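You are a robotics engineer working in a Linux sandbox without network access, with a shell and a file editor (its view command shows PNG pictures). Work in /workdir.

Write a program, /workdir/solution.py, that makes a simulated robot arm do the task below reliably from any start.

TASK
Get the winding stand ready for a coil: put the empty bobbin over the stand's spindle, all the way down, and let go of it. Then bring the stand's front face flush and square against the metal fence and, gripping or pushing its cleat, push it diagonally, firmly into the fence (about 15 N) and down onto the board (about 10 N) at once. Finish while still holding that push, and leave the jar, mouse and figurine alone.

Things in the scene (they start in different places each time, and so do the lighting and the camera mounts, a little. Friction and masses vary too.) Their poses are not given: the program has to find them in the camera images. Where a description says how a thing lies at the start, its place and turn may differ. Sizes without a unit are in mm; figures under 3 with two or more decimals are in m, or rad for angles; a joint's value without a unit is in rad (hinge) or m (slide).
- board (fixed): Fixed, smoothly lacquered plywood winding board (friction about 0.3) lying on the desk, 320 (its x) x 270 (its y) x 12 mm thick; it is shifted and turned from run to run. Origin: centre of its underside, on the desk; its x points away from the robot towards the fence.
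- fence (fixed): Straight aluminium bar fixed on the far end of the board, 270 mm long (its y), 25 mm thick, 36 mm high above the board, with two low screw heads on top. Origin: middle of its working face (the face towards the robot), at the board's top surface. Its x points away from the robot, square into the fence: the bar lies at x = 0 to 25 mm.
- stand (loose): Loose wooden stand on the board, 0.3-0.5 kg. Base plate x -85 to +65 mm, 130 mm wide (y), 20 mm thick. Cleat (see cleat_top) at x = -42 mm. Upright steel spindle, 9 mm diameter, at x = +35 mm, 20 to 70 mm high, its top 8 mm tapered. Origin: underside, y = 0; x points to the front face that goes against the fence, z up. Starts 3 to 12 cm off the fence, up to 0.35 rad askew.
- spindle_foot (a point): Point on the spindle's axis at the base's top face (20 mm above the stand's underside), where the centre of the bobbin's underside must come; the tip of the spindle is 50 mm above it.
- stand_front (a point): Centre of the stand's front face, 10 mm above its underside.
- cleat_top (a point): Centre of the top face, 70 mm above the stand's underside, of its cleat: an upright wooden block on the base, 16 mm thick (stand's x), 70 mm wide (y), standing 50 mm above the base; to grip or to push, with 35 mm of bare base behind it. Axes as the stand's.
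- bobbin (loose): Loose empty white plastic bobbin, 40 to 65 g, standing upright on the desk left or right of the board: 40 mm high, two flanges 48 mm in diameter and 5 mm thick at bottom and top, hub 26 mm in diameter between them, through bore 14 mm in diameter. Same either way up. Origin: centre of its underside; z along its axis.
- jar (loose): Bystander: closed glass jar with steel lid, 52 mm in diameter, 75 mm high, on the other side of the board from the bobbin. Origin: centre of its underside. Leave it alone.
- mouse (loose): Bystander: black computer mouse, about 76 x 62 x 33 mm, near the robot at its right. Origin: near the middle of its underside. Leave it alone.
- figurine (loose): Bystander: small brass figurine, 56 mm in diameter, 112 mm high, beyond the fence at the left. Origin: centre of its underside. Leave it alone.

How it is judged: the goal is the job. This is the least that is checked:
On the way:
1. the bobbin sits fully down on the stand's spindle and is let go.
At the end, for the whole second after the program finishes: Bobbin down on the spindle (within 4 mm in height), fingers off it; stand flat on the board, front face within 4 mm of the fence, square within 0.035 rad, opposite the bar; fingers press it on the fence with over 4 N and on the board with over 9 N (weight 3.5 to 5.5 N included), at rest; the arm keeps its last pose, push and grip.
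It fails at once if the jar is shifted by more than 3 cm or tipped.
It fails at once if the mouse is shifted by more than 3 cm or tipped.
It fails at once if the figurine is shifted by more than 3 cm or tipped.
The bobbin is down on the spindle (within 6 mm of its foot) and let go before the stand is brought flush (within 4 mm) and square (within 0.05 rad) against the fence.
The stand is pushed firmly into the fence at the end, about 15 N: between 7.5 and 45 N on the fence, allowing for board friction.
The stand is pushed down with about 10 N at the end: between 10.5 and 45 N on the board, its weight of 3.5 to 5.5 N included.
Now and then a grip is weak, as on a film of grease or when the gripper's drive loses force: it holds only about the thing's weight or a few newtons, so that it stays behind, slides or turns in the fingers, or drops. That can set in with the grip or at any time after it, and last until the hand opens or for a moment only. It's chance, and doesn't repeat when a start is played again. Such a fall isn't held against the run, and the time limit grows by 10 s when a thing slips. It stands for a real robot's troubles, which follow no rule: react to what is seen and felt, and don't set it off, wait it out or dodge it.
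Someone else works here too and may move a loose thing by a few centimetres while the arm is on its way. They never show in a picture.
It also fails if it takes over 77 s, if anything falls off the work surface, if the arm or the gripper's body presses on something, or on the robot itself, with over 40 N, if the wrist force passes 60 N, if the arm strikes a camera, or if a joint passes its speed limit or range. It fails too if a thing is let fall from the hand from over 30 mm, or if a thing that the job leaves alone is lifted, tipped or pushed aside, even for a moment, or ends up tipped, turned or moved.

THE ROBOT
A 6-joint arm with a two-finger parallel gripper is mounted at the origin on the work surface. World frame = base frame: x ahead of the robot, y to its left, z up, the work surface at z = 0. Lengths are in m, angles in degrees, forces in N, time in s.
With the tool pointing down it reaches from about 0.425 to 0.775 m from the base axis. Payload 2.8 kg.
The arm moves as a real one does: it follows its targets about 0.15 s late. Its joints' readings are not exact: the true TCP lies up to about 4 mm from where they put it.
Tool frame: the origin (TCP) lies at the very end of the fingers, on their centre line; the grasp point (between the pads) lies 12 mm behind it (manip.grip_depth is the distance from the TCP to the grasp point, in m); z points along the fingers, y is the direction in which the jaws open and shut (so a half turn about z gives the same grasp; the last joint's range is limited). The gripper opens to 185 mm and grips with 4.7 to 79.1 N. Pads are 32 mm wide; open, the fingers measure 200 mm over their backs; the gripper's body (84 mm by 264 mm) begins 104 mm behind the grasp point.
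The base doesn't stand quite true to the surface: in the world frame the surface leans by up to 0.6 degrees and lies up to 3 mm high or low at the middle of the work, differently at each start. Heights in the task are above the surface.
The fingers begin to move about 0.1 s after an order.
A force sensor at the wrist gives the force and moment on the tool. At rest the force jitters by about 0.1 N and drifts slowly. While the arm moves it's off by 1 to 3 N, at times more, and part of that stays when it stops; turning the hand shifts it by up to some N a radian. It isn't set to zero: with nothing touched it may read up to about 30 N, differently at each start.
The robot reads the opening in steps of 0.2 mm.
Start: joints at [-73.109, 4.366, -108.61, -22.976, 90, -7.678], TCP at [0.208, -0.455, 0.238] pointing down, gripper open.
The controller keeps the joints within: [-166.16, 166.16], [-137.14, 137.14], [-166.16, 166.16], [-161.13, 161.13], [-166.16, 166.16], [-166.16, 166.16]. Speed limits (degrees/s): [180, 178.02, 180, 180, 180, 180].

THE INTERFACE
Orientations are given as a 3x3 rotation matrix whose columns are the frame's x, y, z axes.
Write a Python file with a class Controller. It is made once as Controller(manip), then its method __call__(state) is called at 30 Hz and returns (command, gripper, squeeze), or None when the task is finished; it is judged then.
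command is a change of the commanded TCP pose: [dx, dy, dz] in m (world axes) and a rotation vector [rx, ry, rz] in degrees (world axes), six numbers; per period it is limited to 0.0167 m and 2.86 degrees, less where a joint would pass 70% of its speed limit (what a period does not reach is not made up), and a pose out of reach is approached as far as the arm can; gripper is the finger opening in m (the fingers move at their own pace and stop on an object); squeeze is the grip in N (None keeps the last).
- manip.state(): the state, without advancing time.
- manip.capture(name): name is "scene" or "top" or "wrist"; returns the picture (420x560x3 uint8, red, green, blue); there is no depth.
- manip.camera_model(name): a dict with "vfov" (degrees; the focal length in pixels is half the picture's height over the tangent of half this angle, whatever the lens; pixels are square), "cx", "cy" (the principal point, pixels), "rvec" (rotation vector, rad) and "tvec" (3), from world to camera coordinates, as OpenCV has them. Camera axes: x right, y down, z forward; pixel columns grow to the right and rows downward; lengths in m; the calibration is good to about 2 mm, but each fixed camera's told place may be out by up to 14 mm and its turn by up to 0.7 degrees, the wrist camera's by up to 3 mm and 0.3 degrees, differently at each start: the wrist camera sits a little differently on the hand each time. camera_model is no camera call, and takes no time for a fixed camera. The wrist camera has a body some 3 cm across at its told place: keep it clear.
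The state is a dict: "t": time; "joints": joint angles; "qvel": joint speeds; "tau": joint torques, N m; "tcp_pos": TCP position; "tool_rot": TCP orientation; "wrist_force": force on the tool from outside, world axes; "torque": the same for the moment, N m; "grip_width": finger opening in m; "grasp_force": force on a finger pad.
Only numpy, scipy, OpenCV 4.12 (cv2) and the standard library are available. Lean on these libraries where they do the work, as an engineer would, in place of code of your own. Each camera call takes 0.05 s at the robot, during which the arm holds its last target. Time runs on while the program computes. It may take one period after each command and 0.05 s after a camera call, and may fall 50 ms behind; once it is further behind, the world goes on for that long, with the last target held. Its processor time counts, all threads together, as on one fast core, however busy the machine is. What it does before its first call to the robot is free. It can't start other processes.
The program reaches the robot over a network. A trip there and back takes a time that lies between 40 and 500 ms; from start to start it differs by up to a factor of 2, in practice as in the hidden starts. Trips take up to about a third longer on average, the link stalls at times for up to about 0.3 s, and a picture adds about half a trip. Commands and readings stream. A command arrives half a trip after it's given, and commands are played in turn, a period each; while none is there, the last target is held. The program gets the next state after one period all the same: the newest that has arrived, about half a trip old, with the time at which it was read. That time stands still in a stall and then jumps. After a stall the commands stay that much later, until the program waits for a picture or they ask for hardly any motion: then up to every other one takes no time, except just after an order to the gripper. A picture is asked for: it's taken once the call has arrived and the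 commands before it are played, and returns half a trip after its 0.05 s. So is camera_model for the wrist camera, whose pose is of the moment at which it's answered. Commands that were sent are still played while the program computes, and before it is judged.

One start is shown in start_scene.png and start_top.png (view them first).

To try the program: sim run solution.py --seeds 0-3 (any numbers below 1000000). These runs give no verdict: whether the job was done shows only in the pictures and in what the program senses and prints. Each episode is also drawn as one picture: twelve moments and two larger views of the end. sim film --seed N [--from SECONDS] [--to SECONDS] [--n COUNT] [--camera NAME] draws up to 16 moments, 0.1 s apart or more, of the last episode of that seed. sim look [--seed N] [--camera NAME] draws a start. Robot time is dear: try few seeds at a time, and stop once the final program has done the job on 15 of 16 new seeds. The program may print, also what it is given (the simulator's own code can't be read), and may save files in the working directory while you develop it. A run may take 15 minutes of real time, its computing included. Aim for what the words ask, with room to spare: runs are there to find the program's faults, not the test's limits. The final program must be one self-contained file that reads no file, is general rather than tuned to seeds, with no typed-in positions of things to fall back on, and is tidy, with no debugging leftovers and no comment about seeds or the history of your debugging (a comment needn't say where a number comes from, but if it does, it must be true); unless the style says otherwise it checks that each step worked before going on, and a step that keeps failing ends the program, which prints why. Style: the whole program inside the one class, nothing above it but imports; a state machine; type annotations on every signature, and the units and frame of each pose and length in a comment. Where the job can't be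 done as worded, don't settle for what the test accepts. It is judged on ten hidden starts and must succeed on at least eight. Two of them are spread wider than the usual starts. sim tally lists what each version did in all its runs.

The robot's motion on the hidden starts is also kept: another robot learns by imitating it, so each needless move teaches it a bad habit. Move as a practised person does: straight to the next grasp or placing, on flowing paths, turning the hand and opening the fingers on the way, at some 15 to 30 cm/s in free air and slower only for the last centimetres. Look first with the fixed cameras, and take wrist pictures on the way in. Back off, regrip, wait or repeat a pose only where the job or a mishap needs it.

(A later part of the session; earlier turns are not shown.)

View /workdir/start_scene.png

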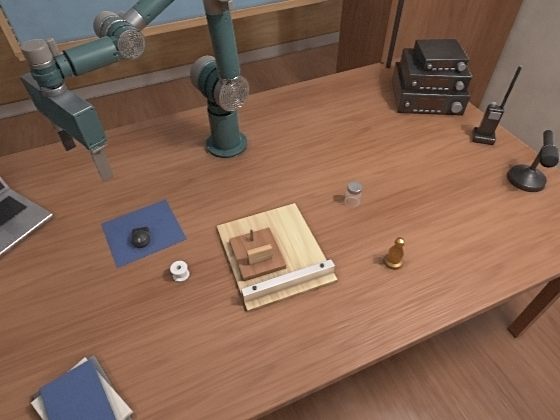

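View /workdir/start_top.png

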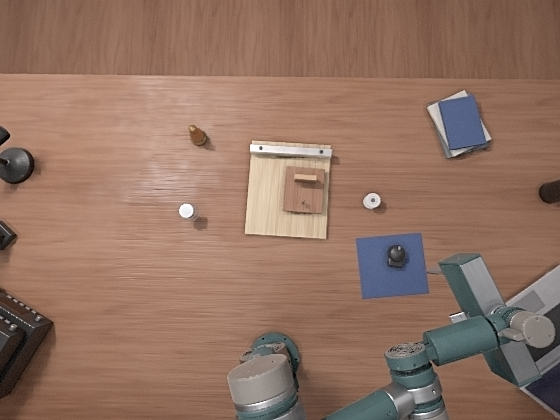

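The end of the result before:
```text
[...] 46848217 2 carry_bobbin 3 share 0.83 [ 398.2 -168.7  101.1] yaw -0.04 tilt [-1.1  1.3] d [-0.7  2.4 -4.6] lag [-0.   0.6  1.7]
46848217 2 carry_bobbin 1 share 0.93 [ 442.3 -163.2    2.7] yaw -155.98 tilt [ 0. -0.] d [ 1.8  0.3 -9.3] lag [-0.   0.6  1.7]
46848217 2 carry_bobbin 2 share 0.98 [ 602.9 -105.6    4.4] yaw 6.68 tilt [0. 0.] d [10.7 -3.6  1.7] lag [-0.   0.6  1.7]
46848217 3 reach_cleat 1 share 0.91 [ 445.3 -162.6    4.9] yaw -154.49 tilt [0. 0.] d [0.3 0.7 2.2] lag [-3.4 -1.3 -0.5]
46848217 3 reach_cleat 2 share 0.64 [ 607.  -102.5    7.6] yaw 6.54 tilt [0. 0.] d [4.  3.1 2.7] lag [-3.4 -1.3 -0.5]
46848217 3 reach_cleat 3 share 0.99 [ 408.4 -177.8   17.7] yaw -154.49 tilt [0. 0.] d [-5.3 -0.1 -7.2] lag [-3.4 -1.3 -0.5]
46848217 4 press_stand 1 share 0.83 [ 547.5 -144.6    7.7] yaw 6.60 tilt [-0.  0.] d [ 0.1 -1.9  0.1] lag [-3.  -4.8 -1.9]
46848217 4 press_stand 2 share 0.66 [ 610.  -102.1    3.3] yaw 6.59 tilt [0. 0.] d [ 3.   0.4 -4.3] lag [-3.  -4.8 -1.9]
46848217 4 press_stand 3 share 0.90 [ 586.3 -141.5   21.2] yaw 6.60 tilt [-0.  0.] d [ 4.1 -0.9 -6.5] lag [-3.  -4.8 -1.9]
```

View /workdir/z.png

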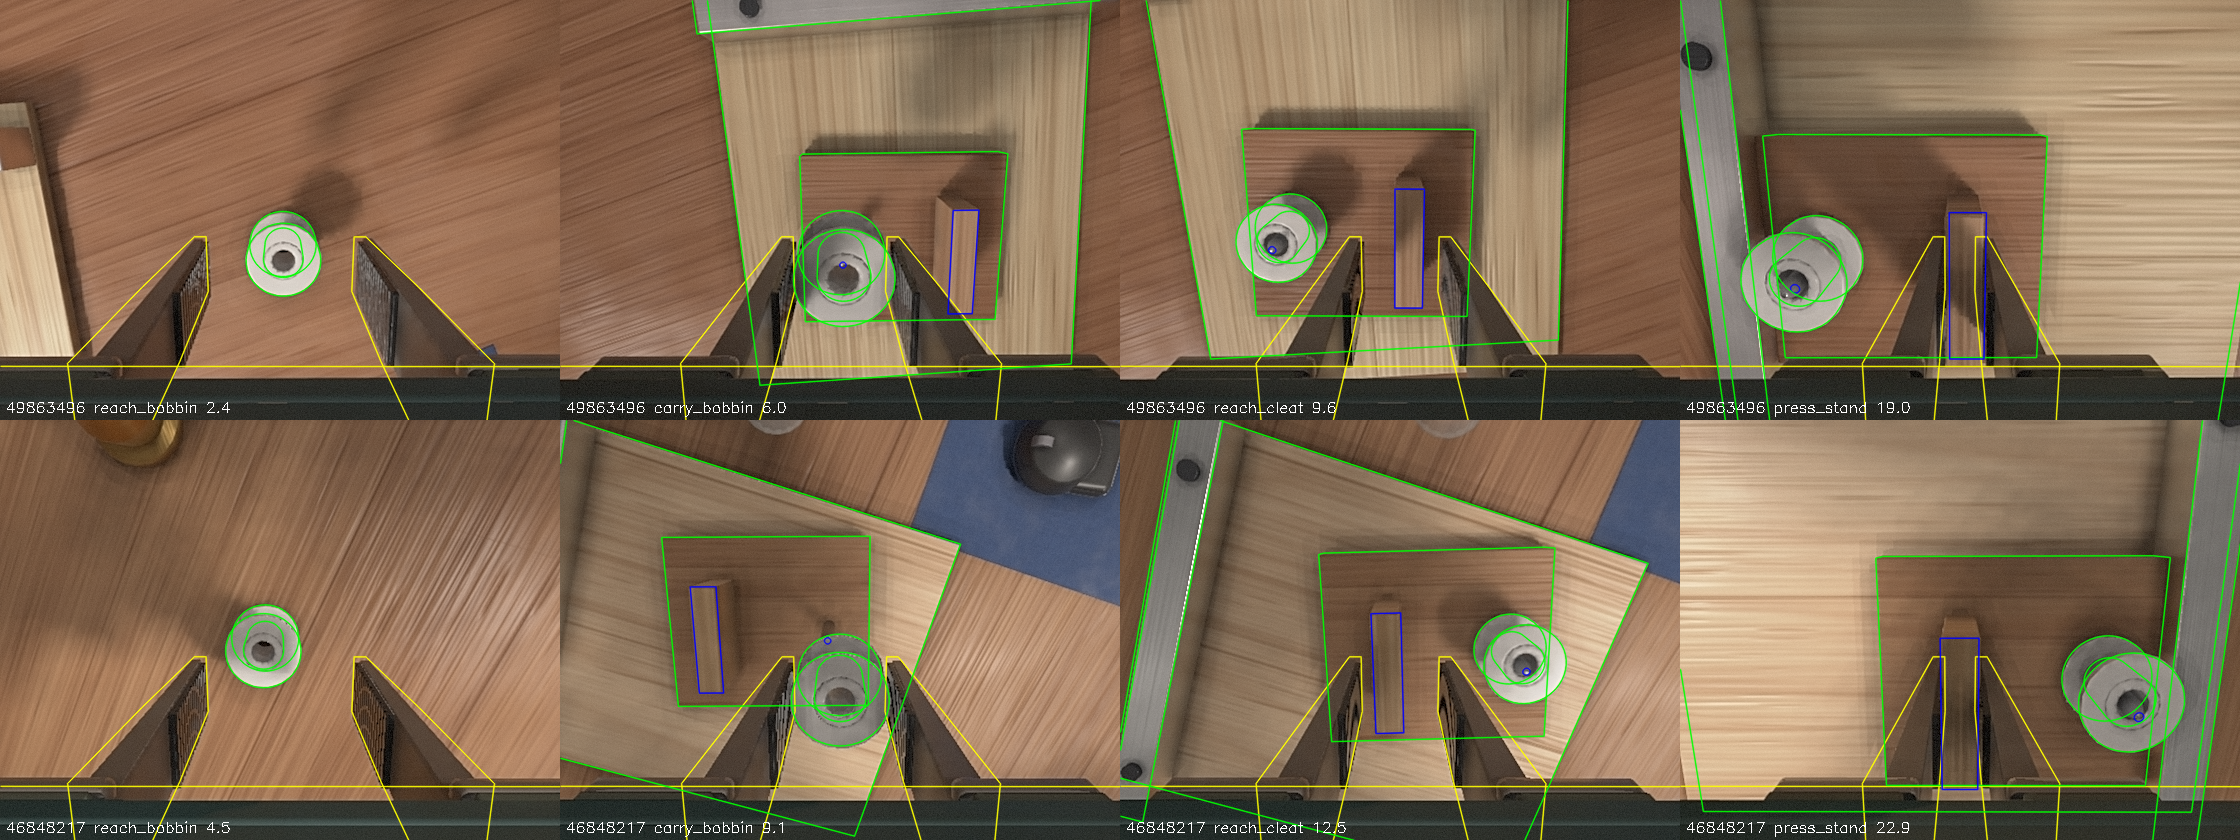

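```bash
cd /workdir; python3 dev/trace.py 46848217 8.6 12 2;python3 dev/trace.py 46848217 13 23 4; python3 dev/trace.py 49863496 5.7 8.8 2; python3 dev/trace.py 49863496 11.5 19 4
```

```text
8.65 [ 425.8 -113.5  137.5] err [-22.6 -50.0  -4.1] yaw -66.3 F [ 0.1 -0.1  0.5] T [-32.9 -43.2  -9.0] w 47.6 g 20.0 
8.71 [ 419.6 -128.0  137.4] err [-19.5 -42.2  -7.6] yaw -66.3 F [ 0.2 -1.1  1.1] T [-36.6 -40.2  -9.8] w 47.6 g 20.0 
8.78 [ 412.2 -144.5  136.7] err [-13.0 -27.5 -10.9] yaw -66.3 F [ 0.1 -2.1 -1.1] T [-40.8 -38.8  -9.2] w 47.6 g 20.0 
8.85 [ 407.0 -156.5  135.8] err [ -7.8 -15.6 -10.4] yaw -66.3 F [-0.4 -0.2  0.0] T [-41.1 -34.8  -9.9] w 47.6 g 20.0 
8.92 [ 403.5 -165.3  134.3] err [-4.3 -6.8 -8.9] yaw -66.3 F [-0.2 -2.3  0.0] T [-44.5 -37.8  -9.0] w 47.6 g 20.0 
8.95 [ 402.2 -168.0  132.8] err [-2.9 -4.1 -7.6] yaw -66.3 F [-0.9 -0.8  1.4] T [-43.4 -37.6  -9.7] w 47.6 g 20.0 cpu 41
('state', 9.1167, 'thread_bobbin')
9.12 [ 399.1 -171.6  126.7] err [ 0.5 -0.7 -1.7] yaw -66.3 F [-0.5 -0.3  0.0] T [-31.5 -40.7  -7.8] w 47.6 g 20.0 
9.18 [ 399.4 -171.9  126.6] err [ 1.3 -1.2 -2.5] yaw -66.3 F [0.0 0.3 0.2] T [-30.7 -42.4  -9.8] w 47.6 g 20.0 
9.25 [ 399.7 -172.1  126.6] err [ 2.6 -2.1 -4.0] yaw -66.3 F [-0.1 -0.1  0.6] T [-30.1 -41.6  -8.9] w 47.6 g 20.0 
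9.32 [ 399.9 -172.2  126.3] err [ 4.4 -3.3 -5.7] yaw -66.3 F [-0.3 -0.6  0.6] T [-29.7 -41.8  -7.9] w 47.6 g 20.0 
9.38 [ 400.2 -172.4  125.1] err [ 6.2 -4.5 -6.7] yaw -66.3 F [-0.5 -0.5  0.9] T [-29.7 -40.6  -9.0] w 47.6 g 20.0 
9.45 [ 400.4 -172.8  122.9] err [ 8.0 -5.5 -6.8] yaw -66.3 F [-0.0 -0.4  1.2] T [-29.6 -41.5  -9.1] w 47.6 g 20.0 
9.52 [ 401.3 -173.6  120.3] err [ 8.9 -5.9 -6.8] yaw -66.3 F [-0.4  0.8  0.4] T [-29.3 -38.2  -9.6] w 47.6 g 20.0 
9.58 [ 403.5 -175.2  118.4] err [ 7.7 -5.0 -7.9] yaw -66.3 F [0.1 0.5 0.4] T [-29.7 -41.6  -8.3] w 47.6 g 20.0 
9.65 [ 406.2 -177.1  116.7] err [ 5.0 -3.1 -9.6] yaw -66.3 F [-0.4  0.1  1.1] T [-30.9 -42.4  -9.0] w 47.6 g 20.0 
9.72 [ 408.5 -178.7  114.7] err [  2.7  -1.4 -10.9] yaw -66.3 F [-0.4  0.1  1.0] T [-31.7 -44.8  -9.5] w 47.6 g 20.0 
9.78 [ 410.2 -179.9  112.3] err [  1.0  -0.3 -11.8] yaw -66.3 F [-0.9  0.8  0.3] T [-28.8 -40.2  -8.4] w 47.6 g 20.0 
9.85 [ 412.1 -181.1  110.4] err [ -0.9   1.0 -13.2] yaw -66.3 F [-0.4 -0.8  0.1] T [-30.1 -42.2  -8.9] w 47.6 g 20.0 
9.92 [ 413.8 -182.2  108.4] err [ -2.6   2.0 -14.5] yaw -66.3 F [ 0.2 -0.4  0.4] T [-33.7 -47.2  -8.9] w 47.6 g 20.0 
9.98 [ 413.6 -182.1  104.9] err [ -2.4   1.9 -14.4] yaw -66.3 F [0.4 0.2 0.4] T [-30.9 -43.7  -8.0] w 47.6 g 20.0 
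10.05 [ 412.8 -181.6  100.9] err [ -1.6   1.4 -12.2] yaw -66.3 F [-0.4  0.2  0.4] T [-29.0 -40.8  -8.9] w 47.6 g 20.0 
10.12 [ 412.2 -181.2   97.1] err [ -1.0   1.0 -13.0] yaw -66.3 F [ 0.4 -0.4  0.9] T [-29.7 -40.5  -7.7] w 47.6 g 20.0 
10.18 [ 411.8 -181.0   93.5] err [ -0.6   0.8 -15.8] yaw -66.3 F [ 0.7 -1.1  0.8] T [-30.3 -42.3  -7.9] w 47.6 g 20.0 
10.25 [ 411.7 -180.9   90.5] err [ -0.5   0.7 -19.5] yaw -66.3 F [-0.2  0.1  0.3] T [ -9.1 -41.3  -8.2] w 47.6 g 20.0 
10.32 [ 412.2 -181.1   87.3] err [ -1.0   1.0 -22.9] yaw -66.3 F [0.9 0.0 1.4] T [ -5.5 -45.0  -7.6] w 47.6 g 20.0 
10.38 [ 412.4 -181.3   82.5] err [ -1.2   1.1 -23.9] yaw -66.3 F [ 0.6 -0.9  1.2] T [ -9.3 -43.8  -7.3] w 47.6 g 20.0 
10.45 [ 412.2 -181.2   76.2] err [ -1.0   1.1 -21.4] yaw -66.3 F [ 0.2 -0.2  1.1] T [-22.6 -42.6  -9.8] w 47.6 g 20.0 
10.52 [ 412.0 -181.0   69.5] err [ -0.8   0.9 -15.8] yaw -66.3 F [ 0.2 -0.3  1.7] T [-29.5 -42.0  -8.9] w 47.6 g 20.0 
10.58 [ 411.5 -180.8   63.1] err [ -0.3   0.6 -10.4] yaw -66.3 F [ 0.1 -0.6 -0.1] T [-29.8 -44.2  -9.2] w 47.6 g 20.0 
10.65 [ 411.1 -180.5   58.0] err [ 0.1  0.3 -6.3] yaw -66.3 F [1.0 0.4 0.9] T [-15.4 -61.0  -8.6] w 47.6 g 20.0 
10.72 [ 410.9 -180.4   55.1] err [ 0.3  0.2 -4.4] yaw -66.3 F [ 0.1  0.5 -0.2] T [-16.4 -58.2  -8.7] w 47.6 g 20.0 
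10.78 [ 411.2 -180.6   54.0] err [ 0.0  0.4 -4.3] yaw -66.3 F [-0.2 -0.4  0.1] T [-30.6 -42.5  -8.5] w 47.6 g 20.0 
10.85 [ 411.5 -180.8   53.4] err [-0.4  0.6 -4.7] yaw -66.3 F [ 0.2 -0.1  0.1] T [-30.7 -42.4  -9.0] w 47.6 g 20.0 
10.92 [ 411.7 -180.9   52.6] err [-0.5  0.7 -4.9] yaw -66.3 F [-0.5 -0.4  0.9] T [-29.4 -41.8  -8.0] w 47.6 g 20.0 
10.98 [ 411.7 -180.9   51.6] err [-0.5  0.7 -4.9] yaw -66.3 F [-0.3 -0.2  0.3] T [-30.2 -41.8  -8.6] w 47.6 g 20.0 
11.05 [ 411.6 -180.8   50.5] err [-0.4  0.7 -4.8] yaw -66.3 F [0.2 0.1 0.2] T [-30.6 -41.2  -8.5] w 47.6 g 20.0 
11.12 [ 411.5 -180.8   49.4] err [-0.3  0.6 -4.7] yaw -66.3 F [ 0.5 -0.4  0.1] T [-29.5 -40.9  -9.0] w 47.6 g 20.0 
11.18 [ 411.5 -180.7   48.3] err [-0.3  0.6 -4.6] yaw -66.3 F [0.2 0.2 0.0] T [-29.9 -41.5 -10.2] w 47.6 g 20.0 
11.25 [ 411.4 -180.7   47.2] err [-0.2  0.6 -3.5] yaw -66.3 F [ 0.1  0.0 -0.1] T [-30.6 -42.7  -9.7] w 47.6 g 20.0 
11.32 [ 411.4 -180.7   46.1] err [-0.2  0.5 -2.4] yaw -66.3 F [ 0.2 -0.9  0.0] T [-31.0 -43.0  -8.9] w 47.6 g 20.0 
11.38 [ 411.3 -180.6   45.1] err [-0.1  0.5 -1.4] yaw -66.3 F [-0.1 -0.6 -0.3] T [-32.2 -42.9  -8.5] w 47.8 g 5.4 
11.45 [ 411.2 -180.6   44.6] err [-0.0  0.4 -0.9] yaw -66.3 F [-0.1 -0.5  0.3] T [-31.4 -43.3  -8.5] w 55.2 g 0.0 
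('state', 11.5167, 'reach_cleat')
11.52 [ 411.3 -180.6   44.5] err [-0.1  0.5  1.5] yaw -66.3 F [-0.1 -0.5  0.6] T [-31.2 -42.8  -8.5] w 61.8 g 0.0 
11.58 [ 411.4 -180.7   44.6] err [-0.2  0.5  6.9] yaw -66.3 F [ 0.1 -0.5  0.9] T [-32.0 -43.8  -8.4] w 63.5 g 0.0 
11.64 [ 411.4 -180.7   44.6] err [-0.2  0.5 15.5] yaw -66.3 F [ 0.1 -0.5  0.7] T [-31.9 -44.0  -8.0] w 63.9 g 0.0 
11.72 [ 410.6 -180.2   44.8] err [ 0.6  0.1 26.9] yaw -66.3 F [ 0.8 -0.3  0.3] T [-33.8 -46.5  -7.7] w 63.9 g 0.0 
11.78 [ 408.1 -178.6   46.5] err [ 3.1 -1.5 40.0] yaw -66.3 F [ 0.2  0.3 -1.2] T [-29.6 -40.0  -7.5] w 64.1 g 0.0 
11.85 [ 406.9 -177.9   52.3] err [15.6  3.3 44.3] yaw -66.3 F [-0.5  0.6  0.5] T [-31.1 -42.3  -8.3] w 64.1 g 0.0 
11.92 [ 407.0 -177.9   61.9] err [32.2 11.5 36.6] yaw -66.2 F [-0.2  0.9  0.8] T [-31.5 -42.8  -7.9] w 64.1 g 0.0 
11.97 [ 408.0 -178.3   72.8] err [46.1 19.2 25.7] yaw -66.1 F [-1.5 -1.7  1.5] T [-41.6 -22.9  -8.0] w 64.1 g 0.0 
13.06 [ 486.6 -146.6   72.4] err [ -3.3   2.1 -26.6] yaw -64.5 F [0.3 0.0 1.6] T [-29.1 -42.5  -7.7] w 40.0 g 0.0 
13.19 [ 486.2 -146.4   58.6] err [ -3.0   1.8 -21.1] yaw -64.5 F [0.0 1.2 0.8] T [-29.5 -42.5  -8.1] w 40.0 g 0.0 
13.32 [ 485.7 -146.2   46.0] err [-2.5  1.6 -9.1] yaw -64.5 F [-0.1 -0.2 -0.5] T [-29.6 -42.0  -6.5] w 40.0 g 0.0 
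13.46 [ 484.4 -145.6   38.9] err [-1.2  1.0 -2.0] yaw -64.5 F [-0.9  0.5 -0.2] T [-29.1 -41.8  -6.5] w 37.0 g 0.0 
13.59 [ 484.2 -145.5   38.4] err [-1.0  0.9 -1.5] yaw -64.5 F [1.6 3.4 4.1] T [  7.5 -20.1 -10.0] w 15.9 g 50.8 
('state', 13.725, 'turn_stand')
13.72 [ 484.2 -145.5   38.4] err [-1.0  1.1  0.4] yaw -64.3 F [ 0.1 -0.2  2.5] T [-51.2 -12.2  -8.5] w 15.9 g 50.0 
13.86 [ 484.2 -145.4   38.4] err [-2.5  5.1  5.5] yaw -59.4 F [0.9 0.7 2.9] T [-34.7 -26.0 -12.0] w 15.9 g 50.0 
13.99 [ 482.7 -143.8   39.4] err [-4.1 10.6  5.5] yaw -50.1 F [-1.3  0.9 -4.1] T [-24.4 -48.4  -8.0] w 15.8 g 49.8 
14.12 [ 480.9 -139.0   43.1] err [-4.5 11.4  1.7] yaw -40.3 F [-0.7 -0.8 -2.7] T [-21.3 -62.4  -1.1] w 15.8 g 49.8 
14.26 [ 476.7 -131.9   42.9] err [-2.2  8.7  2.0] yaw -30.3 F [ 0.4  2.5 -3.7] T [ -7.3 -54.3   6.3] w 15.8 g 49.8 
14.39 [ 474.1 -126.3   42.6] err [-1.7  6.4  2.3] yaw -20.1 F [ 0.4  0.6 -2.6] T [ -0.0 -58.0  14.0] w 15.8 g 49.8 
14.53 [ 472.1 -122.2   42.6] err [-2.0  4.4  2.3] yaw -10.0 F [-0.7  0.6 -3.5] T [  8.1 -57.3  20.6] w 15.8 g 49.8 
14.66 [ 469.9 -119.2   42.6] err [-2.1  2.5  2.3] yaw 0.3 F [-2.1 -0.5 -3.9] T [ 16.6 -54.5  28.2] w 15.8 g 49.8 
14.79 [ 467.7 -117.2   42.6] err [-2.0  0.5  2.3] yaw 10.5 F [-1.2  0.4 -2.9] T [ 24.1 -50.8  34.0] w 15.8 g 49.8 
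14.92 [ 465.6 -116.3   42.6] err [-1.8 -1.6  2.3] yaw 20.8 F [-0.1  0.4 -2.3] T [ 27.2 -44.0  38.1] w 15.8 g 49.8 
15.06 [ 463.6 -115.5   42.6] err [-1.2 -4.5  2.2] yaw 31.0 F [-0.2  0.8 -3.8] T [ 34.6 -37.1  42.1] w 15.8 g 49.8 
15.19 [ 462.1 -115.5   42.6] err [-0.2 -7.3  2.1] yaw 41.2 F [-1.7  1.6 -2.6] T [ 42.2 -29.7  44.2] w 15.8 g 49.8 
15.32 [ 460.9 -117.5   42.5] err [ 1.3 -8.9  1.9] yaw 51.3 F [-0.9 -0.6 -3.6] T [ 42.9 -20.4  43.6] w 15.8 g 49.8 
15.46 [ 460.2 -120.3   42.5] err [  3.6 -10.2   1.5] yaw 61.4 F [ 0.3  1.0 -2.8] T [ 42.2 -11.9  42.4] w 15.8 g 49.8 
15.59 [ 459.5 -123.4   42.6] err [  7.2 -11.6   0.8] yaw 71.3 F [-1.9  0.2 -3.7] T [48.0  7.3 40.9] w 15.8 g 49.8 
15.72 [ 462.3 -127.9   43.5] err [  9.1 -11.7  -1.0] yaw 81.1 F [-1.4  0.4 -2.4] T [39.3  5.2 38.4] w 15.8 g 49.8 
15.86 [ 465.6 -132.4   42.9] err [ 12.4 -11.7  -1.6] yaw 90.5 F [-2.7  0.7 -4.1] T [38.6 16.3 33.0] w 15.8 g 49.8 
15.99 [ 470.6 -136.9   41.9] err [13.0 -9.7 -1.9] yaw 96.1 F [-1.0  1.9 -3.3] T [33.9 24.1 28.0] w 15.8 g 49.8 
('state', 16.0917, 'press_stand')
16.12 [ 477.2 -140.9   40.6] err [ 7.0 -5.9 -0.7] yaw 96.5 F [-1.7  0.1 -3.3] T [27.4 23.8 23.8] w 15.8 g 49.8 
16.26 [ 481.4 -142.8   39.7] err [ 3.1 -3.9 -0.1] yaw 96.5 F [0.0 0.0 0.0] T [25.1 24.9 19.2] w 15.8 g 49.8 
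16.39 [ 482.7 -144.1   39.8] err [ 2.8 -2.5 -1.2] yaw 96.5 F [ 0.2  1.1 -0.4] T [28.0 31.1 21.3] w 15.8 g 49.8 
16.52 [ 484.3 -145.7   39.9] err [ 2.3 -0.8 -2.4] yaw 96.5 F [-0.7  0.8 -0.2] T [25.5 29.7 19.1] w 15.8 g 49.8 
16.66 [ 485.4 -146.4   38.9] err [ 2.3  0.1 -2.3] yaw 96.5 F [-2.1  2.2  7.0] T [17.3 98.2  7.5] w 15.8 g 49.9 
16.79 [ 486.6 -147.0   38.7] err [ 2.1  0.8 -2.2] yaw 96.5 F [-2.7  2.4 11.3] T [ 21.2 129.6   6.4] w 15.8 g 50.0 
16.93 [ 487.8 -147.6   38.4] err [ 2.0  1.5 -1.8] yaw 96.5 F [-4.6  1.9 18.4] T [ 14.8 218.0  10.0] w 15.8 g 50.3 
17.06 [ 489.0 -148.1   38.5] err [ 1.8  2.1 -1.8] yaw 96.5 F [-3.9  1.6 17.4] T [ 21.4 208.4  11.9] w 15.8 g 50.2 
17.19 [ 490.2 -148.6   38.6] err [ 1.7  2.8 -2.0] yaw 96.5 F [-3.1  1.3 12.3] T [ 26.6 164.1  14.0] w 15.8 g 50.1 
17.32 [ 491.2 -149.1   38.7] err [ 1.8  3.3 -2.1] yaw 96.5 F [-2.9  1.6 10.9] T [ 38.6 153.2  14.1] w 15.8 g 50.1 
17.46 [ 492.1 -149.5   38.7] err [ 1.9  3.9 -2.3] yaw 96.5 F [-2.8  1.7 10.5] T [ 35.8 150.0  15.4] w 15.8 g 50.1 
17.59 [ 493.1 -149.7   38.7] err [ 1.9  4.2 -2.3] yaw 96.5 F [-3.4  0.7 11.0] T [ 16.8 164.3  17.0] w 15.8 g 50.1 
17.73 [ 494.2 -149.7   38.7] err [ 1.9  4.4 -2.4] yaw 96.5 F [-3.6  0.3 11.5] T [ 14.1 172.7  17.6] w 15.8 g 50.1 
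17.86 [ 495.4 -149.7   38.7] err [ 1.8  4.4 -2.5] yaw 96.5 F [-3.5  0.6 12.3] T [ 13.4 180.4  18.3] w 15.8 g 50.1 
17.99 [ 496.5 -149.6   38.7] err [ 1.8  4.5 -2.5] yaw 96.5 F [-3.8  0.4 12.7] T [ 13.7 186.5  19.0] w 15.8 g 50.2 
18.12 [ 497.6 -149.5   38.7] err [ 1.7  4.5 -2.5] yaw 96.5 F [-3.8  0.6 13.4] T [ 12.7 190.6  19.4] w 15.8 g 50.2 
18.26 [ 498.7 -149.5   38.6] err [ 1.7  4.6 -2.6] yaw 96.5 F [-4.4  0.6 13.9] T [ 14.0 194.9  19.1] w 15.8 g 50.2 
18.39 [ 499.8 -149.4   38.6] err [ 1.6  4.6 -2.6] yaw 96.5 F [-4.0  0.7 13.9] T [ 13.2 197.3  19.4] w 15.8 g 50.2 
18.52 [ 500.9 -149.3   38.6] err [ 1.6  4.6 -2.6] yaw 96.5 F [-4.2  0.7 14.2] T [ 12.6 198.0  19.5] w 15.8 g 50.2 
18.66 [ 501.9 -149.2   38.6] err [ 1.6  4.6 -2.6] yaw 96.5 F [-4.1  0.4 13.9] T [ 11.9 198.8  19.0] w 15.8 g 50.2 
18.79 [ 503.0 -149.0   38.6] err [ 1.6  4.6 -2.6] yaw 96.5 F [-4.0  0.4 14.3] T [ 11.7 199.1  19.2] w 15.8 g 50.2 
18.93 [ 504.1 -148.9   38.6] err [ 1.6  4.6 -2.6] yaw 96.5 F [-4.3  0.3 14.4] T [ 11.1 199.0  19.1] w 15.8 g 50.2 
19.06 [ 505.1 -148.8   38.6] err [ 1.6  4.7 -2.6] yaw 96.5 F [-5.6  0.8 15.4] T [ 16.6 242.8  23.1] w 15.8 g 50.2 
19.19 [ 505.5 -148.8   38.3] err [ 1.4  4.6 -2.2] yaw 96.5 F [-11.9   1.3  21.7] T [ 39.0 429.1  40.7] w 15.8 g 50.5 
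19.32 [ 505.8 -148.9   38.2] err [ 1.1  4.7 -1.7] yaw 96.5 F [-19.3   2.5  28.6] T [ 69.3 607.3  61.8] w 15.9 g 50.7 
19.46 [ 505.8 -148.9   38.2] err [ 0.9  4.7 -1.3] yaw 96.5 F [-22.7   3.3  32.8] T [ 91.0 680.2  67.5] w 15.8 g 50.6 
19.59 [ 505.8 -148.9   38.2] err [ 0.7  4.7 -0.7] yaw 96.5 F [-24.1   3.8  36.7] T [102.3 714.7  69.9] w 15.8 g 50.6 
19.73 [ 505.8 -148.9   38.2] err [ 0.5  4.7 -0.0] yaw 96.5 F [-24.7   3.9  40.3] T [107.5 729.5  70.4] w 15.8 g 50.6 
19.86 [ 505.8 -148.9   38.1] err [0.4 4.7 0.5] yaw 96.5 F [-15.4   0.6  28.5] T [ 32.7 475.6  57.0] w 15.8 g 50.3 
19.99 [ 505.7 -148.9   38.2] err [0.8 4.7 0.6] yaw 96.5 F [-5.5 -3.0 15.5] T [-63.4 231.9  58.8] w 15.8 g 50.3 
20.12 [ 505.7 -148.8   38.2] err [2.0 4.8 0.5] yaw 96.5 F [-3.3 -2.9 12.1] T [-68.0 167.6  54.8] w 15.8 g 50.2 
20.26 [ 505.7 -148.8   38.2] err [2.4 4.8 0.6] yaw 96.5 F [-10.0   0.1  19.0] T [  5.9 337.8  56.5] w 15.8 g 50.2 
20.39 [ 505.7 -148.8   38.1] err [2.2 4.8 0.9] yaw 96.5 F [-22.0   1.3  30.1] T [ 38.6 611.9  68.4] w 15.8 g 50.2 
20.52 [ 505.7 -148.9   38.1] err [2.0 4.8 1.4] yaw 96.5 F [-22.0   1.1  29.3] T [ 28.6 605.8  71.1] w 15.8 g 50.2 
20.66 [ 505.7 -148.8   38.2] err [2.0 4.8 1.6] yaw 96.5 F [-14.0  -2.0  18.4] T [-46.7 409.6  72.5] w 15.8 g 50.1 
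20.79 [ 505.7 -148.8   38.2] err [2.2 4.8 1.6] yaw 96.5 F [-8.3 -3.8 10.9] T [-94.9 267.8  71.4] w 15.8 g 50.1 
20.93 [ 505.6 -148.8   38.2] err [2.4 4.8 1.4] yaw 96.5 F [-7.6 -3.2 10.1] T [-85.1 249.0  65.7] w 15.8 g 50.1 
21.06 [ 505.6 -148.8   38.2] err [2.6 4.8 1.4] yaw 96.5 F [-10.0  -2.4  12.6] T [-62.4 306.8  65.2] w 15.8 g 50.1 
21.19 [ 505.6 -148.8   38.2] err [2.7 4.8 1.4] yaw 96.5 F [-12.5  -1.3  14.9] T [-40.8 363.8  65.6] w 15.8 g 50.1 
21.32 [ 505.6 -148.8   38.2] err [2.7 4.8 1.4] yaw 96.5 F [-14.4  -0.4  16.6] T [-23.4 408.5  71.1] w 15.8 g 50.1 
21.46 [ 505.7 -148.8   38.2] err [2.7 4.8 1.5] yaw 96.5 F [-15.7  -0.0  18.3] T [-11.7 439.8  71.4] w 15.8 g 50.1 
21.59 [ 505.7 -148.8   38.2] err [2.7 4.8 1.6] yaw 96.5 F [-16.8   0.2  19.6] T [ -5.1 460.7  71.5] w 15.8 g 50.1 
21.73 [ 505.7 -148.8   38.2] err [2.7 4.8 1.8] yaw 96.5 F [-17.1   0.7  21.0] T [  1.2 475.0  72.2] w 15.8 g 50.1 
21.85 [ 505.6 -148.8   38.2] err [2.7 4.8 1.9] yaw 96.5 F [-13.3  -0.8  15.5] T [-34.7 381.5  72.0] w 15.8 g 50.1 
21.99 [ 505.6 -148.8   38.2] err [2.8 4.8 1.9] yaw 96.5 F [-11.5  -1.7  12.8] T [-55.5 330.9  72.5] w 15.8 g 50.1 
22.12 [ 505.6 -148.8   38.2] err [2.9 4.8 1.8] yaw 96.5 F [-11.4  -1.5  13.0] T [-54.2 332.9  73.4] w 15.8 g 50.1 
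22.26 [ 505.6 -148.8   38.2] err [2.9 4.8 1.8] yaw 96.5 F [-13.1  -1.1  14.3] T [-41.3 367.9  72.3] w 15.8 g 50.1 
22.39 [ 505.6 -148.8   38.2] err [3.0 4.8 1.8] yaw 96.5 F [-14.6  -1.4  15.6] T [-51.2 402.4  72.4] w 15.8 g 50.1 
22.52 [ 505.6 -148.8   38.2] err [3.0 4.8 1.9] yaw 96.5 F [-15.9  -2.0  16.5] T [-59.6 435.1  71.3] w 15.8 g 50.1 
22.66 [ 505.6 -148.8   38.2] err [3.0 4.8 1.9] yaw 96.5 F [-16.4  -1.8  17.6] T [-53.5 448.4  72.0] w 15.8 g 50.1 
22.69 [ 505.6 -148.8   38.2] err [3.0 4.8 1.9] yaw 96.5 F [-16.8  -1.6  17.6] T [-53.3 451.1  71.5] w 15.8 g 50.1 cpu 40
5.72 [560.9 -45.4 137.0] err [ 3.3 38.0 -9.6] yaw -19.8 F [ 0.8 -1.1  1.7] T [42.7  6.4  7.9] w 48.1 g 20.0 
5.78 [562.8 -31.4 137.4] err [  1.5  24.6 -12.4] yaw -19.8 F [ 0.7 -0.6  2.3] T [44.9  8.2  7.6] w 48.1 g 20.0 
5.85 [564.4 -20.9 136.1] err [ -0.1  14.1 -11.1] yaw -19.8 F [0.7 0.9 1.4] T [47.3  6.6  8.6] w 48.1 g 20.0 
5.92 [564.8 -14.2 132.3] err [-0.6  7.4 -7.4] yaw -19.8 F [0.8 0.1 1.5] T [43.8  6.7  7.2] w 48.1 g 20.0 cpu 40
('state', 6.0667, 'thread_bobbin')
6.10 [563.9  -9.0 125.9] err [-0.7  2.4 -1.7] yaw -19.8 F [0.1 0.1 0.4] T [34.7  8.8  7.4] w 48.1 g 20.0 
6.17 [564.3  -8.7 126.1] err [-2.8  2.2 -2.9] yaw -19.8 F [-0.3 -0.4  0.7] T [33.7  8.3  7.4] w 48.1 g 20.0 
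6.23 [564.4  -8.4 126.1] err [-5.2  2.2 -4.6] yaw -19.8 F [ 0.0 -0.7  0.9] T [31.9  5.8  8.1] w 48.1 g 20.0 
6.30 [563.6  -8.1 125.3] err [-7.2  2.2 -5.7] yaw -19.8 F [-0.2 -1.0  0.9] T [33.2  5.9  7.5] w 48.1 g 20.0 
6.37 [562.0  -7.6 123.6] err [-8.2  2.1 -6.0] yaw -19.8 F [ 0.0 -0.8  0.8] T [33.1  4.3  7.3] w 48.1 g 20.0 
6.43 [559.6  -7.1 121.2] err [-8.3  1.9 -5.7] yaw -19.8 F [-0.5 -0.6  0.6] T [32.6  5.8  8.1] w 48.1 g 20.0 
6.50 [556.6  -6.6 118.6] err [-7.9  1.7 -5.2] yaw -19.8 F [-0.9 -0.7  0.1] T [32.7  7.7  7.7] w 48.1 g 20.0 
6.57 [553.9  -6.2 116.6] err [-7.4  1.5 -5.7] yaw -19.8 F [-0.9 -1.3  0.2] T [33.4  8.4  7.6] w 48.1 g 20.0 
6.63 [551.5  -5.8 115.1] err [-5.8  1.2 -7.4] yaw -19.8 F [-0.3 -0.4  0.7] T [32.9  8.4  7.8] w 48.1 g 20.0 
6.70 [549.3  -5.5 113.6] err [-3.7  0.9 -9.2] yaw -19.8 F [ 0.9 -0.4  1.3] T [33.9  8.9  7.7] w 48.1 g 20.0 
6.77 [547.4  -5.2 111.9] err [ -1.8   0.7 -10.8] yaw -19.8 F [-0.5 -0.7 -0.0] T [32.8 12.2  7.5] w 48.1 g 20.0 
6.83 [546.8  -5.1 110.8] err [ -1.1   0.6 -13.1] yaw -19.8 F [-0.4 -0.6  1.2] T [33.1 13.1  9.0] w 48.1 g 20.0 
6.90 [546.9  -5.2 108.8] err [ -1.2   0.6 -14.4] yaw -19.8 F [-0.5 -0.5  2.4] T [33.2  9.0  8.6] w 48.1 g 20.0 
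6.97 [546.8  -5.1 105.2] err [ -1.1   0.6 -14.1] yaw -19.8 F [-0.2 -0.7  1.1] T [33.0  9.7  7.6] w 48.1 g 20.0 
7.03 [546.4  -5.1 101.0] err [ -0.7   0.5 -13.3] yaw -19.8 F [ 0.5 -1.4  0.8] T [32.6  9.5  7.5] w 48.1 g 20.0 
7.10 [546.1  -5.0  97.0] err [ -0.4   0.5 -12.3] yaw -19.8 F [ 0.1 -0.1  1.2] T [33.5  8.9  8.3] w 48.1 g 20.0 
7.17 [545.9  -5.0  93.2] err [ -0.3   0.5 -14.1] yaw -19.8 F [0.1 0.4 1.9] T [33.2  8.2  7.5] w 48.1 g 20.0 
7.23 [545.9  -5.0  89.8] err [ -0.2   0.5 -17.4] yaw -19.8 F [-0.0  0.4  0.4] T [33.0  9.2  7.2] w 48.1 g 20.0 
7.30 [546.2  -5.1  86.4] err [ -0.5   0.5 -20.6] yaw -19.8 F [-0.1 -0.7  0.9] T [31.7  8.8  7.7] w 48.1 g 20.0 
7.37 [546.5  -5.1  81.6] err [ -0.8   0.5 -22.3] yaw -19.8 F [ 0.5 -0.4  1.5] T [33.0  7.2  6.8] w 48.1 g 20.0 
7.43 [546.4  -5.1  75.4] err [ -0.7   0.5 -20.9] yaw -19.8 F [-0.3  0.2  0.9] T [31.4  8.6  7.8] w 48.1 g 20.0 
7.50 [546.0  -5.0  68.7] err [ -0.4   0.5 -16.9] yaw -19.8 F [-0.2 -0.2  1.0] T [33.8  7.4  7.4] w 48.1 g 20.0 
7.57 [545.6  -5.0  62.1] err [  0.0   0.4 -10.9] yaw -19.8 F [ 0.3 -0.1 -0.3] T [32.7  8.3  7.5] w 48.1 g 20.0 
7.63 [545.2  -4.9  56.7] err [ 0.4  0.4 -6.5] yaw -19.8 F [-0.3 -0.4 -0.4] T [33.1  8.4  7.7] w 48.1 g 20.0 
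7.70 [545.0  -4.9  53.3] err [ 0.7  0.3 -4.1] yaw -19.8 F [-0.2 -0.1 -0.5] T [33.0  8.6  8.1] w 48.1 g 20.0 
7.77 [545.3  -4.9  52.0] err [ 0.3  0.4 -3.8] yaw -19.8 F [-0.1 -0.2  0.4] T [32.9  7.7  7.4] w 48.1 g 20.0 
7.83 [545.9  -5.0  51.5] err [-0.2  0.5 -4.2] yaw -19.8 F [ 0.1 -0.3  0.9] T [32.7  7.8  7.7] w 48.1 g 20.0 
7.90 [546.2  -5.1  50.9] err [-0.5  0.5 -4.6] yaw -19.8 F [ 0.1 -0.0  1.0] T [32.8  7.6  7.7] w 48.1 g 20.0 
7.97 [546.2  -5.1  49.9] err [-0.5  0.5 -4.7] yaw -19.8 F [-0.0 -0.5  0.8] T [32.5  8.2  7.6] w 48.1 g 20.0 
8.03 [546.1  -5.0  48.8] err [-0.4  0.5 -4.6] yaw -19.8 F [-0.1 -0.8  0.5] T [33.2  8.1  7.8] w 48.1 g 20.0 
8.10 [546.0  -5.0  47.7] err [-0.3  0.5 -4.4] yaw -19.8 F [ 0.2 -0.2  1.0] T [33.7  8.0  7.9] w 48.1 g 20.0 
8.17 [545.9  -5.0  46.6] err [-0.3  0.5 -4.3] yaw -19.8 F [-0.4 -0.5  0.8] T [32.7  8.7  7.6] w 48.1 g 20.0 
8.23 [545.9  -5.0  45.5] err [-0.2  0.5 -3.7] yaw -19.8 F [-0.1 -0.5  1.2] T [32.3  8.6  7.1] w 48.1 g 20.0 
8.30 [545.9  -5.0  44.4] err [-0.2  0.5 -2.7] yaw -19.8 F [ 0.2 -0.7  0.8] T [32.8  9.1  7.6] w 48.1 g 20.0 
8.37 [546.1  -5.1  43.7] err [-0.5  0.5 -2.0] yaw -19.8 F [-1.7 -0.7  8.4] T [29.5 42.9  5.9] w 48.1 g 20.0 
8.43 [546.1  -5.1  43.2] err [-0.5  0.5 -1.4] yaw -19.8 F [-0.4 -1.0  1.8] T [31.6  5.8  7.9] w 53.3 g 0.0 
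('state', 8.5, 'reach_cleat')
8.50 [545.7  -5.0  42.6] err [-0.0  0.4  1.5] yaw -19.8 F [-0.0 -0.4  1.1] T [33.3  8.6  7.6] w 61.1 g 0.0 
8.57 [545.7  -5.0  42.4] err [0.0 0.4 7.1] yaw -19.8 F [ 0.2 -0.5  1.2] T [32.5  7.3  7.5] w 63.4 g 0.0 
8.63 [545.7  -5.0  42.5] err [ 0.0  0.4 15.7] yaw -19.8 F [ 0.1 -0.7  1.2] T [32.3  6.9  7.9] w 63.9 g 0.0 
8.70 [544.9  -4.9  42.8] err [ 0.8  0.3 26.9] yaw -19.8 F [ 0.3 -1.1  0.7] T [32.3  4.1  8.0] w 63.9 g 0.0 
8.77 [542.3  -4.5  45.3] err [ 3.4 -0.0 39.3] yaw -19.8 F [ 0.9 -0.4 -1.0] T [32.3  9.6  7.4] w 64.1 g 0.0 
11.52 [524.0 -80.6  49.2] err [14.9  5.4  0.3] yaw -65.7 F [ 3.8  1.3 -5.3] T [39.1 16.7 13.8] w 15.8 g 50.0 
11.65 [530.8 -79.1  49.2] err [16.4  6.0 -0.0] yaw -75.1 F [ 6.1  1.5 -2.8] T [45.9 15.6 15.5] w 15.8 g 50.0 
11.78 [538.5 -77.2  48.9] err [17.6  6.4 -0.5] yaw -84.2 F [ 7.3  0.2 -3.8] T [52.3 11.8 16.7] w 15.8 g 50.0 
11.92 [547.0 -75.1  48.4] err [18.8  6.6 -1.2] yaw -93.1 F [ 9.7  0.7 -3.1] T [58.6  8.6 18.8] w 15.8 g 50.0 
12.05 [556.3 -73.0  47.5] err [19.5  6.4 -2.0] yaw -101.5 F [ 9.4  1.0 -5.5] T [63.2  4.8 19.1] w 15.8 g 50.0 
12.18 [566.1 -70.8  46.2] err [14.7  5.2 -1.6] yaw -105.5 F [11.3 -0.3 -3.7] T [67.7 -2.2 18.4] w 15.8 g 50.0 
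('state', 12.25, 'press_stand')
12.32 [574.3 -69.2  44.6] err [ 6.5  3.6 -0.0] yaw -105.5 F [10.8  0.3 -4.6] T [89.9 24.5 12.2] w 15.8 g 50.0 
12.45 [577.2 -68.5  43.7] err [4.1 2.7 0.2] yaw -105.5 F [-0.3 -0.5  0.7] T [78.9 12.4 16.4] w 15.8 g 50.0 
12.58 [578.3 -67.6  43.8] err [ 3.9  1.6 -0.9] yaw -105.5 F [-6.3  0.4  1.8] T [ 93.8 193.9 -15.5] w 15.8 g 50.0 
12.72 [578.5 -66.8  42.6] err [ 3.7  0.8 -0.2] yaw -105.5 F [-20.9   4.4  16.6] T [123.9 549.0  -3.5] w 15.8 g 50.0 
12.85 [578.6 -66.7  42.4] err [3.2 0.8 0.3] yaw -105.5 F [-32.4   5.7  30.6] T [154.5 825.1  -4.5] w 15.9 g 50.0 
12.98 [578.6 -66.7  42.4] err [2.8 0.9 0.8] yaw -105.5 F [-32.3   5.7  30.6] T [154.4 823.5  -4.8] w 15.9 g 50.0 
13.12 [578.6 -66.7  42.4] err [2.4 1.0 1.2] yaw -105.5 F [-32.2   5.6  30.5] T [154.2 823.3  -4.5] w 15.9 g 50.0 
13.25 [578.6 -66.7  42.4] err [1.9 1.2 1.6] yaw -105.5 F [-32.3   5.6  30.7] T [153.3 824.7   0.7] w 15.9 g 50.0 
13.38 [578.6 -66.7  42.4] err [1.5 1.3 2.0] yaw -105.5 F [-32.2   5.6  30.5] T [153.1 824.9   0.4] w 15.9 g 50.0 
13.52 [578.6 -66.7  42.4] err [1.2 1.4 2.2] yaw -105.5 F [-24.4   4.3  18.0] T [116.0 632.4  -0.3] w 15.9 g 50.0 
13.65 [578.6 -66.7  42.5] err [1.1 1.4 2.1] yaw -105.5 F [-19.7   3.4  10.4] T [ 93.5 521.0  -1.1] w 15.8 g 50.0 
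13.78 [578.6 -66.7  42.5] err [1.1 1.4 1.9] yaw -105.5 F [-14.9   1.8   7.7] T [ 62.1 405.5  -0.9] w 15.8 g 50.0 
13.92 [578.6 -66.7  42.5] err [1.1 1.4 1.8] yaw -105.5 F [-15.0   1.7   7.6] T [ 62.0 404.6  -0.7] w 15.8 g 50.0 
14.05 [578.6 -66.7  42.5] err [1.1 1.4 1.6] yaw -105.5 F [-15.0   1.7   7.6] T [ 62.1 404.9  -0.5] w 15.8 g 50.0 
14.18 [578.6 -66.7  42.5] err [1.2 1.4 1.4] yaw -105.5 F [-12.3   1.0   8.0] T [ 47.8 344.3  -0.9] w 15.8 g 50.0 
14.32 [578.6 -66.7  42.5] err [1.3 1.4 1.2] yaw -105.5 F [-12.4   1.1   8.0] T [ 48.4 343.8  -0.8] w 15.8 g 50.0 
14.45 [578.6 -66.7  42.5] err [1.3 1.3 1.0] yaw -105.5 F [-12.5   0.9   8.0] T [ 47.8 344.0  -0.6] w 15.8 g 50.0 
14.58 [578.6 -66.7  42.5] err [1.4 1.3 0.9] yaw -105.5 F [-12.3   1.2   7.8] T [ 48.6 343.8  -1.1] w 15.8 g 50.0 
14.72 [578.6 -66.7  42.5] err [1.5 1.3 0.7] yaw -105.5 F [-12.3   0.9   8.0] T [ 48.0 343.5  -0.4] w 15.8 g 50.0 
14.85 [578.6 -66.7  42.5] err [1.6 1.3 0.5] yaw -105.5 F [-12.4   0.9   8.0] T [ 47.9 344.2  -1.2] w 15.8 g 50.0 
14.98 [578.6 -66.7  42.5] err [1.7 1.2 0.3] yaw -105.5 F [-12.4   1.0   7.9] T [ 48.3 343.7  -1.0] w 15.8 g 50.0 
15.12 [578.6 -66.7  42.5] err [1.8 1.2 0.2] yaw -105.5 F [-12.3   0.9   7.9] T [ 47.1 343.5  -0.9] w 15.8 g 50.0 
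15.25 [578.6 -66.7  42.5] err [ 1.8  1.2 -0.0] yaw -105.5 F [-12.4   1.1   8.1] T [ 47.8 343.5  -1.2] w 15.8 g 50.0 
15.38 [578.6 -66.7  42.5] err [ 1.9  1.2 -0.2] yaw -105.5 F [-12.5   1.0   7.9] T [ 48.4 343.5  -0.8] w 15.8 g 50.0 
15.52 [578.6 -66.7  42.5] err [ 2.0  1.2 -0.4] yaw -105.5 F [-12.7   0.8   8.2] T [ 49.1 347.7  -0.9] w 15.8 g 50.0 
15.65 [578.6 -66.7  42.5] err [ 2.0  1.2 -0.3] yaw -105.5 F [-17.7   2.3  14.8] T [ 81.3 477.8  -0.9] w 15.8 g 50.0 
15.78 [578.6 -66.7  42.4] err [ 1.9  1.2 -0.3] yaw -105.5 F [-18.0   2.9  15.9] T [ 86.0 486.7  -1.4] w 15.8 g 50.0 
15.92 [578.6 -66.7  42.4] err [ 1.8  1.2 -0.2] yaw -105.5 F [-19.9   3.1  16.0] T [ 93.7 528.7  -0.5] w 15.8 g 50.0 
16.05 [578.6 -66.7  42.5] err [ 1.7  1.2 -0.2] yaw -105.5 F [-20.0   3.2  15.9] T [ 93.5 528.3  -0.6] w 15.8 g 50.0 
16.18 [578.6 -66.7  42.4] err [ 1.6  1.3 -0.2] yaw -105.5 F [-20.0   3.1  16.0] T [ 94.5 528.1  -1.0] w 15.8 g 50.0 
16.32 [578.6 -66.7  42.4] err [ 1.4  1.3 -0.1] yaw -105.5 F [-20.0   3.2  15.9] T [ 93.7 528.3  -0.9] w 15.8 g 50.0 
16.40 [578.6 -66.7  42.4] err [ 1.3  1.3 -0.1] yaw -105.5 F [-20.0   3.1  15.9] T [ 94.0 528.8  -0.5] w 15.8 g 50.0 
16.58 [578.6 -66.7  42.5] err [ 1.2  1.4 -0.1] yaw -105.5 F [-19.9   3.2  15.6] T [ 95.2 530.4  -0.3] w 15.8 g 50.0 
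16.72 [578.6 -66.7  42.5] err [ 1.1  1.4 -0.1] yaw -105.5 F [-17.6   2.9  14.1] T [ 84.5 477.2  -0.3] w 15.8 g 50.0 
16.85 [578.6 -66.7  42.5] err [ 1.1  1.4 -0.1] yaw -105.5 F [-16.4   2.6  13.1] T [ 78.8 450.0  -0.9] w 15.8 g 50.0 
16.98 [578.6 -66.7  42.5] err [ 1.1  1.4 -0.1] yaw -105.5 F [-15.4   2.4  12.6] T [ 75.8 433.1  -0.4] w 15.8 g 50.0 
17.12 [578.6 -66.7  42.5] err [ 1.1  1.4 -0.2] yaw -105.5 F [-15.2   2.3  12.1] T [ 74.3 424.5  -1.1] w 15.8 g 50.0 
17.25 [578.6 -66.7  42.5] err [ 1.1  1.4 -0.3] yaw -105.5 F [-15.4   2.3  11.7] T [ 73.1 422.3  -0.4] w 15.8 g 50.0 
17.38 [578.6 -66.7  42.5] err [ 1.1  1.4 -0.4] yaw -105.5 F [-14.9   2.2  11.5] T [ 73.5 421.8  -0.7] w 15.8 g 50.0 
17.52 [578.6 -66.7  42.5] err [ 1.1  1.4 -0.4] yaw -105.5 F [-15.1   2.3  11.3] T [ 73.5 422.6  -0.3] w 15.8 g 50.0 
17.65 [578.6 -66.7  42.5] err [ 1.1  1.4 -0.5] yaw -105.5 F [-15.1   2.1  10.8] T [ 74.0 423.9  -1.2] w 15.8 g 50.0 
17.78 [578.6 -66.7  42.5] err [ 1.1  1.4 -0.6] yaw -105.5 F [-15.1   2.2  10.7] T [ 75.2 424.1  -0.8] w 15.8 g 50.0 
17.92 [578.6 -66.7  42.5] err [ 1.1  1.4 -0.7] yaw -105.5 F [-15.1   2.2  10.4] T [ 74.2 424.3  -0.5] w 15.8 g 50.0 
18.05 [578.6 -66.7  42.5] err [ 1.1  1.4 -0.9] yaw -105.5 F [-15.0   2.2  10.0] T [ 74.7 424.9  -0.8] w 15.8 g 50.0 
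18.18 [578.6 -66.7  42.4] err [ 1.1  1.4 -0.9] yaw -105.5 F [-19.0   2.9  15.2] T [ 93.8 523.8  -0.4] w 15.8 g 50.0 
18.32 [578.6 -66.7  42.5] err [ 1.0  1.4 -0.9] yaw -105.5 F [-18.6   2.7  14.7] T [ 93.2 516.0  -0.7] w 15.8 g 50.0 
18.45 [578.6 -66.7  42.5] err [ 0.9  1.4 -0.9] yaw -105.5 F [-17.8   2.6  13.9] T [ 88.3 494.1   0.1] w 15.8 g 50.0 
18.58 [578.6 -66.7  42.5] err [ 0.9  1.4 -0.9] yaw -105.5 F [-16.7   2.4  13.3] T [ 84.1 471.4  -0.4] w 15.8 g 50.0 
18.72 [578.6 -66.7  42.5] err [ 0.9  1.5 -1.0] yaw -105.5 F [-16.0   2.4  12.6] T [ 81.5 454.9   0.1] w 15.8 g 50.0 
18.85 [578.6 -66.7  42.5] err [ 0.9  1.5 -1.0] yaw -105.5 F [-15.4   2.2  12.1] T [ 79.6 444.9  -0.1] w 15.8 g 50.1 cpu 41
```

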